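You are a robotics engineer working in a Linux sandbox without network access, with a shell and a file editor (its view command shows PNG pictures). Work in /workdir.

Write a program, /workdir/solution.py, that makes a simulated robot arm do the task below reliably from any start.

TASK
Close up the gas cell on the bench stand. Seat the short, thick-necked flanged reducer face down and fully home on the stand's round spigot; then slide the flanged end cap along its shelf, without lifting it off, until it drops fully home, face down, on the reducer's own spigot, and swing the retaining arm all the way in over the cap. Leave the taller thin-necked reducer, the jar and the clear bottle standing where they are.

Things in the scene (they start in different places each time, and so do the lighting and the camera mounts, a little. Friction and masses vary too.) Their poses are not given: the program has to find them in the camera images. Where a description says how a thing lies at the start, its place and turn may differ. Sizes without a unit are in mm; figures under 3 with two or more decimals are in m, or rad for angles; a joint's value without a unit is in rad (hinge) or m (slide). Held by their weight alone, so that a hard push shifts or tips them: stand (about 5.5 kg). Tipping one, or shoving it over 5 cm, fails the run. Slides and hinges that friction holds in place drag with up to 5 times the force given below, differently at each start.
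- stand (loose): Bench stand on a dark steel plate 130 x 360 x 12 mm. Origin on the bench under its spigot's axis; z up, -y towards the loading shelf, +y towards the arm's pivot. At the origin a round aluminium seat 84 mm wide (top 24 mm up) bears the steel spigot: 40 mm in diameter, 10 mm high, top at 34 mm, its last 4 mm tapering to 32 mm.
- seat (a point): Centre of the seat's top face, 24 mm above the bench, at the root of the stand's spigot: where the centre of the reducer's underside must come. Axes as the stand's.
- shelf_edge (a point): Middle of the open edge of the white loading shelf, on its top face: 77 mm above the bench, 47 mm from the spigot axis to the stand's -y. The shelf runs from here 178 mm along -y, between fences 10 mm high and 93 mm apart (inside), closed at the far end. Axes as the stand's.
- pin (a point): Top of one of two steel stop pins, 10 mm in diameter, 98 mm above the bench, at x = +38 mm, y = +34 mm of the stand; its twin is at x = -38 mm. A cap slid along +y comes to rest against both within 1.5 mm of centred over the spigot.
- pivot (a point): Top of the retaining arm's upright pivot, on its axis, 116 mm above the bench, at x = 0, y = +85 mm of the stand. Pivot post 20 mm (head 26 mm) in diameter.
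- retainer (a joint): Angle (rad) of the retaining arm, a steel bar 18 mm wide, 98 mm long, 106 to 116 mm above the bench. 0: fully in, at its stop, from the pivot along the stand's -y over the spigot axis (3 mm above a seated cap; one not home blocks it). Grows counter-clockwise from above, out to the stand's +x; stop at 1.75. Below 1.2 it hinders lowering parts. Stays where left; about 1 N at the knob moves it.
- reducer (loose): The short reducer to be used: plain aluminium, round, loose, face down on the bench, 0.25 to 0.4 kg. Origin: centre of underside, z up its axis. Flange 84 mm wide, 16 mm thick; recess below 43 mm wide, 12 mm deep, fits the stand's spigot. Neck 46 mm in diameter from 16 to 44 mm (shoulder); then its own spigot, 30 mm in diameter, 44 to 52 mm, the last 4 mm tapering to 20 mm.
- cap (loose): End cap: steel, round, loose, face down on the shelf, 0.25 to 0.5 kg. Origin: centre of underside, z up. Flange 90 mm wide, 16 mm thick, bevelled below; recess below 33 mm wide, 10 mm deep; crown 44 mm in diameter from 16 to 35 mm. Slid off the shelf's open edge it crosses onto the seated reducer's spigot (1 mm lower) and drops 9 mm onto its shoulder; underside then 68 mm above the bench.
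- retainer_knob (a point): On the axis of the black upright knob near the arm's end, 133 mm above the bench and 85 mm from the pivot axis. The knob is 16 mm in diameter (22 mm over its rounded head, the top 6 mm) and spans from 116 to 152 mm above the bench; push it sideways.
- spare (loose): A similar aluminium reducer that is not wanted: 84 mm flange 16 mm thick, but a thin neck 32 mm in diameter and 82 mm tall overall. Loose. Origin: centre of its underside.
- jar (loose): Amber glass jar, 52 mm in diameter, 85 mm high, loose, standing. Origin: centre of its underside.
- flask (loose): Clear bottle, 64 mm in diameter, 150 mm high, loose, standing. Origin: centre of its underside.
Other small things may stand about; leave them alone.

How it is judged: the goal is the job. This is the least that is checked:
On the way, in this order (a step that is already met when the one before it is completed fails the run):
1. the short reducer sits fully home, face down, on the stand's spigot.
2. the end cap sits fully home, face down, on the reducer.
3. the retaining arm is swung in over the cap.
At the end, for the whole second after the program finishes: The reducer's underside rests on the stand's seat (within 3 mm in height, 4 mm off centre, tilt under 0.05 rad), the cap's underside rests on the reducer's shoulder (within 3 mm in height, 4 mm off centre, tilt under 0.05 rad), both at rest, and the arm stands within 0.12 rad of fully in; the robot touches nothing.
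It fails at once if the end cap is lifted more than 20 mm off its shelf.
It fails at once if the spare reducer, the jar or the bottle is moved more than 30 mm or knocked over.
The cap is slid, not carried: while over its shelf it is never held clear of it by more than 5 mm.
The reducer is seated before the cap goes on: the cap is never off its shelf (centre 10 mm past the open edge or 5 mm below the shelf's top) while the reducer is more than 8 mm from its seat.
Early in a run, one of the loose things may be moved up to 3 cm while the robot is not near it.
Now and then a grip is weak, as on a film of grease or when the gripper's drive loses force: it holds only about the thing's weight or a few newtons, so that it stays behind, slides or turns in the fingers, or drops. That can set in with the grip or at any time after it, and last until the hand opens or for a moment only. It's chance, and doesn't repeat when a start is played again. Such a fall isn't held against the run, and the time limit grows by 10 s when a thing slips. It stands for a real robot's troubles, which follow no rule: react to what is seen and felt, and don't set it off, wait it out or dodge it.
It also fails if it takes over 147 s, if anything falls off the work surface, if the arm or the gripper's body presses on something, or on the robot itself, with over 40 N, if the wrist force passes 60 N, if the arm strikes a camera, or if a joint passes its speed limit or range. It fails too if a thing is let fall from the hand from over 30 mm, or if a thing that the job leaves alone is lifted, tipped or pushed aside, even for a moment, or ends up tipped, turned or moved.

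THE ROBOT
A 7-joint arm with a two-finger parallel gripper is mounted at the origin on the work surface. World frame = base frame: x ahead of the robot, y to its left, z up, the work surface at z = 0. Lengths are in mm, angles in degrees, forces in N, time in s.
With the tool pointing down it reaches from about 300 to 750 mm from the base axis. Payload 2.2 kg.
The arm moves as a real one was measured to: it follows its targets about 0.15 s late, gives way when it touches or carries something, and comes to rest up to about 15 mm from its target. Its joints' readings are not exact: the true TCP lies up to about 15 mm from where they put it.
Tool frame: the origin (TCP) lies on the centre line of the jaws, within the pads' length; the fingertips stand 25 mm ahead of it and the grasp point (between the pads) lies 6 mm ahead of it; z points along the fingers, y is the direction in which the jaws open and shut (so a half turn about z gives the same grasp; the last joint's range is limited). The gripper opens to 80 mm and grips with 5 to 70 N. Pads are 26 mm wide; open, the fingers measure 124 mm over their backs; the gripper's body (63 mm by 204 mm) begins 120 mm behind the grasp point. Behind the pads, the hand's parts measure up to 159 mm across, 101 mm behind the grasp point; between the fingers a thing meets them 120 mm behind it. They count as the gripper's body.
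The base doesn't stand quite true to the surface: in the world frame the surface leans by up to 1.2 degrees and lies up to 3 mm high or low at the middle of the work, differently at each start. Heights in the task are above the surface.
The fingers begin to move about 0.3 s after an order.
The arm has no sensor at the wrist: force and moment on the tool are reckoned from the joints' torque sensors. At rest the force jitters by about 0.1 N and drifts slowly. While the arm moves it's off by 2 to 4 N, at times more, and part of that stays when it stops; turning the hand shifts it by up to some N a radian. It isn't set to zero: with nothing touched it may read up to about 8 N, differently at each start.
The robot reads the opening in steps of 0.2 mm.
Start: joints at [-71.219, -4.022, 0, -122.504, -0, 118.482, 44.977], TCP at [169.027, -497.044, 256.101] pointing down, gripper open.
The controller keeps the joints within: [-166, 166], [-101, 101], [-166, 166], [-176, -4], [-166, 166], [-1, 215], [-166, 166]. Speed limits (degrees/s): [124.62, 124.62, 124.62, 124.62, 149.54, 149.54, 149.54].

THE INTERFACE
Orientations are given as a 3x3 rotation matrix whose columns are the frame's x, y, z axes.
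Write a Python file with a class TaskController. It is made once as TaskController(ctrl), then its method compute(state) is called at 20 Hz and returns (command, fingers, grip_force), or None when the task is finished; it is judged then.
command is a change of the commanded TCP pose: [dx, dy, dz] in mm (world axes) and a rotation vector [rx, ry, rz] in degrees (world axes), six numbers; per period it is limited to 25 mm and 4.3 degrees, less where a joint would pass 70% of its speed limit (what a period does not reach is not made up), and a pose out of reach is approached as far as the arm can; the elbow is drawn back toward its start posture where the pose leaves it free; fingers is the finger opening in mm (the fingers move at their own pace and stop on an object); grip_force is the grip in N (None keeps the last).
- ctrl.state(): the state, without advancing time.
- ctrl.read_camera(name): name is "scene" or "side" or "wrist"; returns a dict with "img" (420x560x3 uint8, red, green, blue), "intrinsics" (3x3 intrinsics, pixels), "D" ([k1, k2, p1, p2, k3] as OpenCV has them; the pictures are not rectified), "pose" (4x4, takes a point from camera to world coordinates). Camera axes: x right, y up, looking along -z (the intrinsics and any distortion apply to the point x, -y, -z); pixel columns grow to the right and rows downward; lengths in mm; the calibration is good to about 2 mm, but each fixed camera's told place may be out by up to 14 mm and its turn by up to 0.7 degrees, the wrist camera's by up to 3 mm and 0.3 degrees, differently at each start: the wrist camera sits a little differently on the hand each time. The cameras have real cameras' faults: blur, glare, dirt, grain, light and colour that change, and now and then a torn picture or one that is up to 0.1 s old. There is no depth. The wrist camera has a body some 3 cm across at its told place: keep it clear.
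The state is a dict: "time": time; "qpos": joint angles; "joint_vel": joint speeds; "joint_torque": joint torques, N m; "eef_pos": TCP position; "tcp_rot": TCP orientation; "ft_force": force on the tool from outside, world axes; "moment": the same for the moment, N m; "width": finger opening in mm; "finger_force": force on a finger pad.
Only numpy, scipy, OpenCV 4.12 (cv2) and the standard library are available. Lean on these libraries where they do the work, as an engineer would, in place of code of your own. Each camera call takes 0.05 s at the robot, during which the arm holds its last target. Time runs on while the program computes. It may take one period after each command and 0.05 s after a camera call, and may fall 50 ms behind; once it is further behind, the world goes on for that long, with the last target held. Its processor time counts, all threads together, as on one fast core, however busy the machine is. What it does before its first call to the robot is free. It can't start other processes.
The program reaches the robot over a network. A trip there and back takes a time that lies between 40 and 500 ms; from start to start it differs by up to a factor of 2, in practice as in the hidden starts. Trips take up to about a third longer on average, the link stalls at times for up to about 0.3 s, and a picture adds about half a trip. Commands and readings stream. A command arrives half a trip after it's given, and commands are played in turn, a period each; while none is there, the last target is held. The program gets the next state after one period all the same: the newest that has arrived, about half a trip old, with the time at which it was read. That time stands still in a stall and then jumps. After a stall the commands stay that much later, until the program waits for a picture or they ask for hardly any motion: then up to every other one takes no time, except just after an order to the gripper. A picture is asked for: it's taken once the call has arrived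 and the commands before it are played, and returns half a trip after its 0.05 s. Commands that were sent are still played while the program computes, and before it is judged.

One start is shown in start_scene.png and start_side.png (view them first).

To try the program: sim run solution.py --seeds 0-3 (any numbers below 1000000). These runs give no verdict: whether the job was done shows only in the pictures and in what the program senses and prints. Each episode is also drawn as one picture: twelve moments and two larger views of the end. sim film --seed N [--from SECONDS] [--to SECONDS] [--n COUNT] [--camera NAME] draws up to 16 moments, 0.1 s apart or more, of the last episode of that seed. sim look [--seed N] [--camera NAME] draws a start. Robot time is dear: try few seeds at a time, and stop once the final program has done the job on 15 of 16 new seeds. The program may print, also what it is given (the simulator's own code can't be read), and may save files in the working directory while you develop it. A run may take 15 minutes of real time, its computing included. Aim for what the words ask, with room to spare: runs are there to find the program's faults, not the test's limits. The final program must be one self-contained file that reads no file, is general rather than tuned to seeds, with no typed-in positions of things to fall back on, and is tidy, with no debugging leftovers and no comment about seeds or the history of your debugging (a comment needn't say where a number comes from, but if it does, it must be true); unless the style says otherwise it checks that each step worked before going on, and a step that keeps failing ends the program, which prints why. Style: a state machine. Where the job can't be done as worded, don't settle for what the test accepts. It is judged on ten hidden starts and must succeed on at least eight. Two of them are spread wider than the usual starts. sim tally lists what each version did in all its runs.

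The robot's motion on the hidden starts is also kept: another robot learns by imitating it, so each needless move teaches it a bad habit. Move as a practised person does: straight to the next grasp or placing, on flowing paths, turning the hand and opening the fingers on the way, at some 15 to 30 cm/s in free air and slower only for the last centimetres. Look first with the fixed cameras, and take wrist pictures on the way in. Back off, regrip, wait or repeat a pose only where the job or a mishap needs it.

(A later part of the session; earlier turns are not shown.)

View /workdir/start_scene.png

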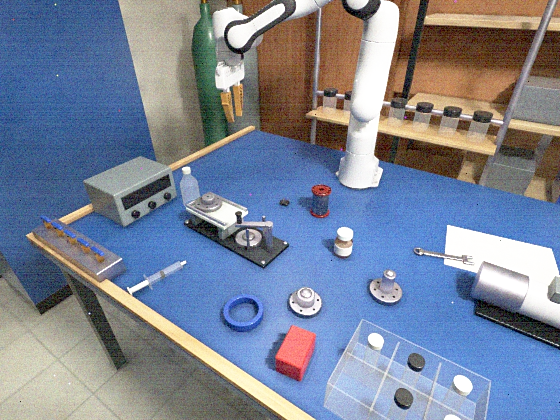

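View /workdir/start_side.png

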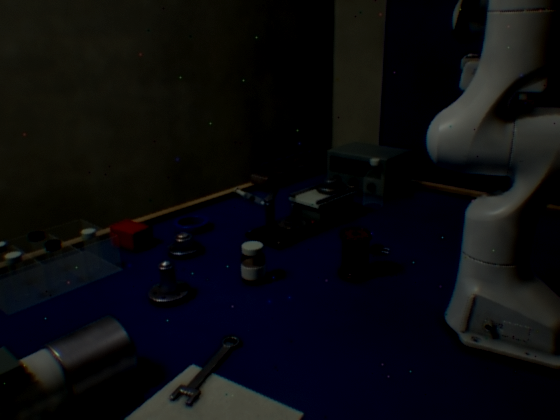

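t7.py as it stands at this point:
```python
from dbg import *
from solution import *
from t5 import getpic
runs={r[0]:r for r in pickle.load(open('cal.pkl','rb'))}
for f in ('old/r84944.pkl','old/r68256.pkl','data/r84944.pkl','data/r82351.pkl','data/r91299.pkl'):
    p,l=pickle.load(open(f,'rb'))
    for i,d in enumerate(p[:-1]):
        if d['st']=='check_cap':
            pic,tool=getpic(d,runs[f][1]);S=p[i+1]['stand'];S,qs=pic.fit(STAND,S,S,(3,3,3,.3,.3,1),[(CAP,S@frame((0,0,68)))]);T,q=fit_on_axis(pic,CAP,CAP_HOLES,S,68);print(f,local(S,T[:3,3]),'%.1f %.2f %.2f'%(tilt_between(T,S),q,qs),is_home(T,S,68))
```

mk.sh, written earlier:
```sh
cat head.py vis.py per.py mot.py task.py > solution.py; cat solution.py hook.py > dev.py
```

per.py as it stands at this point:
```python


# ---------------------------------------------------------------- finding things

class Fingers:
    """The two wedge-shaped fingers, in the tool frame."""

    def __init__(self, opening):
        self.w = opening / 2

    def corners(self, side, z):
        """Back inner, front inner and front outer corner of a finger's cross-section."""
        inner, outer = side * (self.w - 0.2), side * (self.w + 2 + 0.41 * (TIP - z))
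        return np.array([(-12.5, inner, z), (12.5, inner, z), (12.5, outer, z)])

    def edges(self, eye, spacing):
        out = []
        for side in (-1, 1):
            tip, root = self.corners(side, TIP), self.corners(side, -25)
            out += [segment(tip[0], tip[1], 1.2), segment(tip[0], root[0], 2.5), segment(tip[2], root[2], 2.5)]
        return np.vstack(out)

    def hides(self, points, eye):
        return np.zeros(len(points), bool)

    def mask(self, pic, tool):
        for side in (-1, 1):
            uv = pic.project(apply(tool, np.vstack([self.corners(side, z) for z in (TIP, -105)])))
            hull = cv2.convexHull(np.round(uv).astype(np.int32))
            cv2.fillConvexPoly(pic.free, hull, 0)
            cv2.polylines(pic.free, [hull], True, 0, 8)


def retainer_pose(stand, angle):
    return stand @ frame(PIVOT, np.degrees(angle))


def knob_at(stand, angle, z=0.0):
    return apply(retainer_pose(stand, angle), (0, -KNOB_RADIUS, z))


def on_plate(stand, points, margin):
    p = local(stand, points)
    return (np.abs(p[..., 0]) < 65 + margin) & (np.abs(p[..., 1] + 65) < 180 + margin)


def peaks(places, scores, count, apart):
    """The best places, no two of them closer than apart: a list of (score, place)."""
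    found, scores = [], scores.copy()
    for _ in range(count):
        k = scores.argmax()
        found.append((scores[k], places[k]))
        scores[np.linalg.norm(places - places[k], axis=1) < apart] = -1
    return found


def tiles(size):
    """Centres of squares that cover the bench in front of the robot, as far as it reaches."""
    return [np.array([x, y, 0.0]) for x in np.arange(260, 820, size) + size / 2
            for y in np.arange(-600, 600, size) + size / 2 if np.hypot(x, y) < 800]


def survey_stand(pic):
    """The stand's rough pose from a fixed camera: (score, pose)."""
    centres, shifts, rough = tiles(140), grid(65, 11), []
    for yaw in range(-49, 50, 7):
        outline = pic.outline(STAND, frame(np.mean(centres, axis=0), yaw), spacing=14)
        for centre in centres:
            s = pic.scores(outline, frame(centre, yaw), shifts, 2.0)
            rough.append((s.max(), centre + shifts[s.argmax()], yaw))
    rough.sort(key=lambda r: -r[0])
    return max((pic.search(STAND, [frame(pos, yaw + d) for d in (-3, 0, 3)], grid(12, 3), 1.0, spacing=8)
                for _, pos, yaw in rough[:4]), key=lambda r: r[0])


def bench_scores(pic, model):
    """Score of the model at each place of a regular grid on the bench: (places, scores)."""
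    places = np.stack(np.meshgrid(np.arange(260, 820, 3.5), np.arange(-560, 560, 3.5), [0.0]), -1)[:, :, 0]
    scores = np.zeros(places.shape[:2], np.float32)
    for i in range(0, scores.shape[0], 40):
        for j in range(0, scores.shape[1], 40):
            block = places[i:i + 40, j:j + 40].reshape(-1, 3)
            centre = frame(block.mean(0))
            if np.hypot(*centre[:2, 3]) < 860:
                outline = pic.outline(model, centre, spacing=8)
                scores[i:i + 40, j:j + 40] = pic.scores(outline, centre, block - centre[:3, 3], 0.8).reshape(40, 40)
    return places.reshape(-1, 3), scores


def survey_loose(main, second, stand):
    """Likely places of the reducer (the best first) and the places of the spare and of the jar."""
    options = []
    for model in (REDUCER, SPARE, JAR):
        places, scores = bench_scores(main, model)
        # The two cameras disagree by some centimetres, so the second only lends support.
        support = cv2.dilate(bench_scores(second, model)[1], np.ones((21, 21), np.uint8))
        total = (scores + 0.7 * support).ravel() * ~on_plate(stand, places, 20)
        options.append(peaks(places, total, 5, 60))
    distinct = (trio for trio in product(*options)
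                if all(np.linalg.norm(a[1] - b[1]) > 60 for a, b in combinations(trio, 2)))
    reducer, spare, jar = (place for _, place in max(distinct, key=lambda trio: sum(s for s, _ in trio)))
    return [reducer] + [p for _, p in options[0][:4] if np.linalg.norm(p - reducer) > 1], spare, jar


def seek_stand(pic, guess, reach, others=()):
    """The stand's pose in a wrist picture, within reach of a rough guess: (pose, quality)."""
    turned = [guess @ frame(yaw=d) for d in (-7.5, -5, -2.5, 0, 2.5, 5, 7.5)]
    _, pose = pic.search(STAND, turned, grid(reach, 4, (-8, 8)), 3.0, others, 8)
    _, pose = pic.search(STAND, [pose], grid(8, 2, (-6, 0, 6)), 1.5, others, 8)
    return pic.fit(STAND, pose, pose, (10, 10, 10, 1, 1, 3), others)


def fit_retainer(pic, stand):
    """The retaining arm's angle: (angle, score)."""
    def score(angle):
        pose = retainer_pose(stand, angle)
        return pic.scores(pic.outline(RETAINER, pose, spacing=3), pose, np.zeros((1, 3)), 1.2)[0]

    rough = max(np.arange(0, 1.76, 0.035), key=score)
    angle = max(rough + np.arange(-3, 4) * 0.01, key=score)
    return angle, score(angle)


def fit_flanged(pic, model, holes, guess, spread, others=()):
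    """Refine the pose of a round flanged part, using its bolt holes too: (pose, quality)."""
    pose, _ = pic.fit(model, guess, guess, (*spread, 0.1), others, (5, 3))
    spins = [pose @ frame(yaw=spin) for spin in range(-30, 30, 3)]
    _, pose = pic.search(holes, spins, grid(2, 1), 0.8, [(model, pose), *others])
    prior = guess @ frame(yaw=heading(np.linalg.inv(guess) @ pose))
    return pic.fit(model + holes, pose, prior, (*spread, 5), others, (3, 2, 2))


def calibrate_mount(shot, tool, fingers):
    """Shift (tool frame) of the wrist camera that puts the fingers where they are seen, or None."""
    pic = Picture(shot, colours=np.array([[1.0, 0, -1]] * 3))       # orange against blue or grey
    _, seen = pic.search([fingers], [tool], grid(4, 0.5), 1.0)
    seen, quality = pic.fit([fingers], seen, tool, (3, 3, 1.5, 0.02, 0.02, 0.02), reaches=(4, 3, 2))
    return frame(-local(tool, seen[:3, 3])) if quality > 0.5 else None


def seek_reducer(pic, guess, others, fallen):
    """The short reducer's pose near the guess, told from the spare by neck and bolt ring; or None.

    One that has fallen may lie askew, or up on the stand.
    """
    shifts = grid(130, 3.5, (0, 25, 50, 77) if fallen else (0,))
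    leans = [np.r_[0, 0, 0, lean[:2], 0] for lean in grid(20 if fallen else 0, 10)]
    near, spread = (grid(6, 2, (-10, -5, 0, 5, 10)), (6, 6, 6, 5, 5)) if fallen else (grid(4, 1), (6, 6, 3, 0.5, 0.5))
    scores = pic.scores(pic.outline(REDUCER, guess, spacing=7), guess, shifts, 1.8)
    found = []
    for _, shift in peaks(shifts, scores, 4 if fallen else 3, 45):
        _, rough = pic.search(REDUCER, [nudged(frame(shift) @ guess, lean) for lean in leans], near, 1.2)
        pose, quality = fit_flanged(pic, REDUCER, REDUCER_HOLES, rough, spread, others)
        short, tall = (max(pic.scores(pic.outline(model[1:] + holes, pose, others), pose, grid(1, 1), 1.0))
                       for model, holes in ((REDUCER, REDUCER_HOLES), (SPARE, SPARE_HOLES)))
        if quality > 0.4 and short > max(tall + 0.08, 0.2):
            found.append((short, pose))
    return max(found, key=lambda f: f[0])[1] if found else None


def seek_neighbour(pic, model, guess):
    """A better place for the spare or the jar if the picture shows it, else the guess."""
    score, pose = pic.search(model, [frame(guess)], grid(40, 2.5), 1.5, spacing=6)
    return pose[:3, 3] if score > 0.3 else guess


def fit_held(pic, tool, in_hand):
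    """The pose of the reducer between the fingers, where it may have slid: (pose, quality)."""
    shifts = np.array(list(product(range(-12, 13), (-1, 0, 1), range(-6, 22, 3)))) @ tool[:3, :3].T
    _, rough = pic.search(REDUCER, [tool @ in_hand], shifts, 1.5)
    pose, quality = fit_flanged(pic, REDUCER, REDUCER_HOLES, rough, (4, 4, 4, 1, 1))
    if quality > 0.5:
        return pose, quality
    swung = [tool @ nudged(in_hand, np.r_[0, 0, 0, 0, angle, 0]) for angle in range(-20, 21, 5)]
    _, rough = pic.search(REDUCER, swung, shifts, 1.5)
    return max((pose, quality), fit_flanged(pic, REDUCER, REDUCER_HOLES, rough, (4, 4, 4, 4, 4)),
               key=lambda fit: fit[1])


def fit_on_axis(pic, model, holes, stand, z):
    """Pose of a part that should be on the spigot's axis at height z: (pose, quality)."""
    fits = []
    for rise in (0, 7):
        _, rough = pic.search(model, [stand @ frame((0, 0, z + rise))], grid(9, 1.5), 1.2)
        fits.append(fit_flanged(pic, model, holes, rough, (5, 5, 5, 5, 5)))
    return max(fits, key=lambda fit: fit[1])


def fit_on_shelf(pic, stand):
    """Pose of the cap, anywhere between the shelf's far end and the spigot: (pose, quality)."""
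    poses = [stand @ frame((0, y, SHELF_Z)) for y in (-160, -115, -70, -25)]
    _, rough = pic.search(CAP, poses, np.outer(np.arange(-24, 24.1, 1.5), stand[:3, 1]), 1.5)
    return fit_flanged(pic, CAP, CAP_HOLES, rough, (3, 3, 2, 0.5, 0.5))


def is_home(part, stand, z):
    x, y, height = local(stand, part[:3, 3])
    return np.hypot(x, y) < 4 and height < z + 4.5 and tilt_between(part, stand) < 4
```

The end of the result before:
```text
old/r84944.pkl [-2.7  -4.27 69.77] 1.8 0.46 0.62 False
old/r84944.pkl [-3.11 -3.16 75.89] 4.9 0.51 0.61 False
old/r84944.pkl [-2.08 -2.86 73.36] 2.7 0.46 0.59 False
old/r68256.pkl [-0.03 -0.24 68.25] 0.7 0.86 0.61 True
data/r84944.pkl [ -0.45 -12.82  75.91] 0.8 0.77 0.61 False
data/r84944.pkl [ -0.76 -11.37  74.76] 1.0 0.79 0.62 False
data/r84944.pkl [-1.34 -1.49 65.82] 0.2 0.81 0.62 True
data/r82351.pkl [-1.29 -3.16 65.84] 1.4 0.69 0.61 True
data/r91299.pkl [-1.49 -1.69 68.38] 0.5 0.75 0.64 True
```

```bash
cd /workdir; python3 - <<'E'
s=open('per.py').read()
s=s.replace('''    for rise in (0, 7):
        _, rough = pic.search(model, [stand @ frame((0, 0, z + rise))], grid(9, 1.5), 1.2)''','''    for rise, tip in ((0, 0), (8, 0), (6, -5)):         # home, riding on the spigot, or tipped onto it
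        guess = stand @ nudged(np.eye(4), (0, 0, z + rise, tip, 0, 0))
        _, rough = pic.search(model, [guess], grid(9, 1.5), 1.2)''')
s=s.replace("np.hypot(x, y) < 4 and height < z + 4.5 and tilt_between(part, stand) < 4","np.hypot(x, y) < 4.8 and height < z + 3.8 and tilt_between(part, stand) < 3")
open('per.py','w').write(s)
E
sh mk.sh; python3 t7.py; mkdir -p old2; mv data/r* old2/; sim run dev.py --seeds 3,5,6,7 || sim run dev.py --seeds 5-8
```

```text
old/r84944.pkl [-1.7  -5.8  75.22] 7.1 0.48 0.62 False
old/r84944.pkl [-3.03 -3.16 76.31] 5.1 0.50 0.61 False
old/r84944.pkl [-2.5  -3.62 74.89] 5.3 0.49 0.59 False
old/r68256.pkl [-0.03 -0.24 68.25] 0.7 0.86 0.61 True
data/r84944.pkl [ -0.43 -13.08  75.51] 1.3 0.80 0.61 False
data/r84944.pkl [ -0.71 -11.28  75.03] 1.0 0.79 0.62 False
data/r84944.pkl [-1.34 -1.49 65.82] 0.2 0.81 0.62 True
data/r82351.pkl [-1.29 -3.16 65.84] 1.4 0.69 0.61 True
data/r91299.pkl [-1.49 -1.69 68.38] 0.5 0.75 0.64 True
seed 3: ran (38.1 s, 0.77 s of it while the program computed)
  peaks (forces smoothed over 0.04 s; joint_speed as a share of its limit): {'wrist_N': 10.36, 'joint_speed': 0.56}
  printed:
    0.0 survey  80.52 
    0.0 inspect_stand [-375.7 -492.5  249.6] 80.52 
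         calibrate_mount [-0.7 -0.5  0.2]
         seek_stand [517.1  20.   -2.6] [-0.4 -0.7  2.2] q 0.69
         fit_retainer 0.12 q 0.48
    5.8 swing_out [ 20.5   0.1 236.1] 80.025 
    8.6 find_reducer [ 83.   79.1 155.1] 40.095 
         seek_reducer (array([509. , 258.9,  -4.3]), array([10.9, -7.1,  0.1]))
    11.3 grasp_reducer [ -7.3 203.2 203.5] 67.98 
    12.9 grip_reducer [ -1.6 236.   80.8] 67.98 
    14.0 carry_reducer [  0.7 237.2  47.5] 42.9 
    16.4 aim_reducer [  2.1  62.9 187.1] 42.9 
         fit_held [ 1.7  0.8 46. ] was [ 1.4  0.  47.6] axis [ 0.5 -0.2] q 0.56
         stand moved [ 0.  -0.1  0. ] [ 0.1 -0.2  0.2] True
         fit_retainer 1.48 q 0.58
    17.4 seat_reducer [ -0.5  -2.3 164.2] 42.9 
    20.9 check_reducer [-1.4 -2.8 68.5] 46.364999999999995 [-0.9 -0.7 22.5]
         stand moved [-0.2  0.   0.9] [ 0.  -0.1 -0.1] True
         fit_on_axis [-1.3 -0.7 24.2] tilt 0.9 q 0.78
         fit_on_shelf [  -0.4 -143.    76.9] tilt 0.1 q 0.78
    23.4 grasp_cap [ -0.1 -85.6 173.2] 67.98 
    25.7 slide_cap [  -0.  -143.7  122. ] 40.095 
    29.2 check_cap [ -1.   -0.  114.4] 48.675000000000004 
         stand moved [ 0.2 -0.   0.4] [-0.  0.  0.] True
         fit_on_axis [-1.6  0.2 67.4] tilt 0.1 q 0.73
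         fit_retainer 1.48 q 0.64
    31.1 swing_in [  7.6  -1.2 205.8] 67.98 
    34.8 check_arm [ -8.4  -4.3 154.4] 40.095 
         stand moved [ 0.4  0.  -1.2] [ 0.1 -0.1  0.1] True
         fit_retainer 0.01 q 0.52
    DONE
    file 72997
seed 5: ran (39.62 s, 0.92 s of it while the program computed)
  peaks (forces smoothed over 0.04 s; joint_speed as a share of its limit): {'wrist_N': 10.75, 'joint_speed': 0.48}
  printed:
    0.0 survey  80.52 
    0.0 inspect_stand [-422.  -423.   249.6] 80.52 
         calibrate_mount None
         seek_stand [626.9 -81.8  -3.8] [ 0.7 -0.3 -4.7] q 0.66
         fit_retainer 0.08 q 0.59
    5.6 swing_out [ 11.4 -12.7 237.2] 80.025 
    8.4 find_reducer [ 82.7  78.5 155. ] 40.095 
         calibrate_mount [-2.2 -0.9 -0.3]
         seek_reducer (array([569.6, 340.8,   1.2]), array([-19.4,  22.3,   0.4]))
    11.5 grasp_reducer [-69.5 356.4 204.2] 67.98 
    13.2 grip_reducer [-93.8 411.7  70.3] 67.98 
    14.2 carry_reducer [-92.9 414.4  48.2] 44.055 
    17.3 aim_reducer [-10.6  27.3 189.5] 42.9 
         fit_held [ 2.3 -0.1 44.9] was [ 1.9  0.  48. ] axis [-0.4 -0.1] q 0.71
         stand moved [-1.3 -2.6 -0.9] [0.  0.  0.1] True
         fit_retainer 1.55 q 0.59
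    18.3 seat_reducer [  0.5  -0.3 166. ] 42.9 
    22.0 check_reducer [-1.7 -2.8 70. ] 47.684999999999995 [-2.  -0.7 25.1]
         stand moved [0.2 0.1 1.6] [-0.1  0.  -0.1] True
         fit_on_axis [-1.1 -1.1 23.5] tilt 0.8 q 0.81
         fit_on_shelf [  -0.1 -147.3   76.9] tilt 0.1 q 0.78
    24.5 grasp_cap [ -1.2 -87.4 172.7] 67.98 
    26.9 slide_cap [  -0.1 -148.4  122.5] 40.26 
    30.6 check_cap [ -1.3   0.1 114.3] 43.89 
         stand moved [0.2 0.1 0.3] [-0.  -0.1 -0. ] True
         fit_on_axis [-1.   0.2 67.1] tilt 1.0 q 0.71
         fit_retainer 1.54 q 0.62
    32.5 swing_in [  6.8   0.1 206.5] 67.98 
    36.2 check_arm [ -7.9  -3.3 154.5] 40.095 
         stand moved [-0.1 -0.3 -0.5] [-0.   0.   0.1] True
         fit_retainer 0.00 q 0.53
    DONE
    file 78405
seed 6: ran (51.04 s, 1.02 s of it while the program computed)
  peaks (forces smoothed over 0.04 s; joint_speed as a share of its limit): {'wrist_N': 21.05, 'joint_speed': 0.44}
  printed:
    0.0 survey  80.52 
    0.0 inspect_stand [-434.5 -513.6  249.6] 80.52 
         calibrate_mount None
         seek_stand [606.4  29.4   2. ] [-0.2  0.4 -2.4] q 0.63
         fit_retainer 1.38 q 0.57
    6.0 find_reducer [ 12.1  -6.5 231.2] 80.025 
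         calibrate_mount [ 0.3 -1.1  1.5]
         seek_reducer (array([454.6,  46.6,   3.6]), array([19.6,  1.1,  0.4]))
    8.5 grasp_reducer [-175.1  -34.1  205.1] 67.98 
    10.1 grip_reducer [-155.7    9.4   77.9] 67.98 
    11.2 carry_reducer [-152.6    9.7   47.7] 42.735 
    Trying again: the grip on the reducer went weak.
    13.0 grip_reducer [-152.3    9.8   48.3] 54.449999999999996 
    14.1 carry_reducer [-152.3    9.8   48.2] 44.055 
    16.2 aim_reducer [-90.3   4.3 197.3] 41.084999999999994 
         fit_held [ 2.3 -0.3 47.8] was [ 0.9  0.  47.7] axis [-0.3  0. ] q 0.76
         stand moved [-1.1  0.2 -1.9] [-0.   0.   0.1] True
         fit_retainer 1.38 q 0.49
    17.4 seat_reducer [  0.8  -1.3 165. ] 41.084999999999994 
    21.0 check_reducer [-2.  -2.5 73.1] 49.665 [-2.5 -0.1 25.3]
         stand moved [-0.4 -0.2  0.7] [ 0.  0. -0.] True
         fit_on_axis [-1.6 -0.8 25.9] tilt 1.8 q 0.71
         fit_on_shelf [   0.4 -130.8   77.1] tilt 0.0 q 0.62
    23.7 grasp_cap [ -0.4 -86.9 173.5] 67.98 
    25.9 slide_cap [   0.6 -132.3  122.5] 38.115 
    32.8 check_cap [  1.8 -19.3 120.8] 46.53 
         seek_stand [607.5  50.7  -0.1] [-0.3  0.5 -2.6] q 0.49
    Trying again: the stand isn't seen where it was.
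         stand moved [ 1.8 21.3 -0.8] [-0.   0.  -0.2] False
    34.8 check_cap [  5.8 -22.3 206.8] 67.98 
         seek_stand [607.6  50.8   0.4] [-0.3  0.4 -2.7] q 0.50
         stand moved [0.1 0.1 0.3] [ 0.  -0.  -0.1] True
         fit_on_axis [-0.2  1.5 74.4] tilt 3.1 q 0.28
    Trying again: the cap isn't home on the reducer.
         fit_on_shelf [  1.4 -49.5  78. ] tilt 0.0 q 0.66
    36.4 grasp_cap [  9.    0.8 203.9] 67.98 
    38.8 slide_cap [  1.5 -51.3 122.8] 39.269999999999996 
    41.9 check_cap [ -0.7  -0.7 114.2] 45.045 
         stand moved [ 0.2 -0.3  0. ] [0. 0. 0.] True
         fit_on_axis [-1.1  1.3 69.5] tilt 0.5 q 0.74
         fit_retainer 1.39 q 0.59
    44.0 swing_in [  6.6  -0.7 206.7] 67.98 
    47.5 check_arm [ -7.7  -3.3 154.1] 40.095 
         stand moved [ 0.1  0.2 -1.2] [0.1 0.  0.1] True
         fit_retainer 0.00 q 0.50
    DONE
    file 81345
seed 7: ran (41.41 s, 0.82 s of it while the program computed)
  peaks (forces smoothed over 0.04 s; joint_speed as a share of its limit): {'wrist_N': 11.32, 'joint_speed': 0.44}
  printed:
    0.0 survey  80.52 
    0.0 inspect_stand [-326.7 -477.9  249.5] 80.52 
         calibrate_mount [-0.3  0.3  0.5]
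         seek_stand [573.6 -58.9   0.3] [ 0.3 -0.5 -5.5] q 0.63
         fit_retainer 0.41 q 0.52
    6.2 swing_out [ -4.    3.1 233.4] 80.025 
    9.1 find_reducer [ 83.   77.8 155. ] 40.095 
         seek_reducer (array([410.2, 189.4,   0.4]), array([  3.2, -13.6,   0.6]))
    12.3 grasp_reducer [-193.6  200.7  206.3] 67.98 
    13.8 grip_reducer [-190.2  227.9   98.8] 67.98 
    15.0 carry_reducer [-187.5  229.3   47.5] 42.9 
    17.7 aim_reducer [-42.8  42.1 189.6] 42.9 
         fit_held [ 3.8 -0.3 43.5] was [ 2.   0.  46.9] axis [-0.6 -0.4] q 0.78
         stand moved [-0.2  0.  -0.4] [ 0.  -0.1 -0.1] True
         fit_retainer 1.49 q 0.58
    18.8 seat_reducer [ -0.4  -2.9 163. ] 42.9 
    22.5 check_reducer [-1.3 -4.6 68.7] 48.51 [-2.1 -1.1 25.2]
         stand moved [-0.3  0.1  0.9] [ 0.  -0.1 -0. ] True
         fit_on_axis [-0.7 -1.5 23.9] tilt 1.5 q 0.78
         fit_on_shelf [   0.4 -172.4   76.8] tilt 0.1 q 0.73
    25.2 grasp_cap [ -0.4 -86.6 173.5] 67.98 
    27.9 slide_cap [   0.4 -173.1  122.2] 40.26 
    32.0 check_cap [ -1.1   0.1 115.1] 45.705000000000005 
         stand moved [ 0.7 -0.2  0.4] [ 0.  -0.   0.1] True
         fit_on_axis [-1.8 -0.4 67.9] tilt 0.4 q 0.81
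         fit_retainer 1.49 q 0.63
    34.1 swing_in [  6.8  -0.6 206.2] 67.98 
    37.9 check_arm [ -8.4  -3.8 154.4] 40.095 
         stand moved [-0.  -0.1 -0.1] [ 0.  -0.   0.1] True
         fit_retainer 0.02 q 0.49
    DONE
    file 53906
seed 3 drawn, picture: /workdir/pics/film_32_3.png
seed 5 drawn, picture: /workdir/pics/film_32_5.png
seed 6 drawn, picture: /workdir/pics/film_32_6.png
seed 7 drawn, picture: /workdir/pics/film_32_7.png
4 run
```

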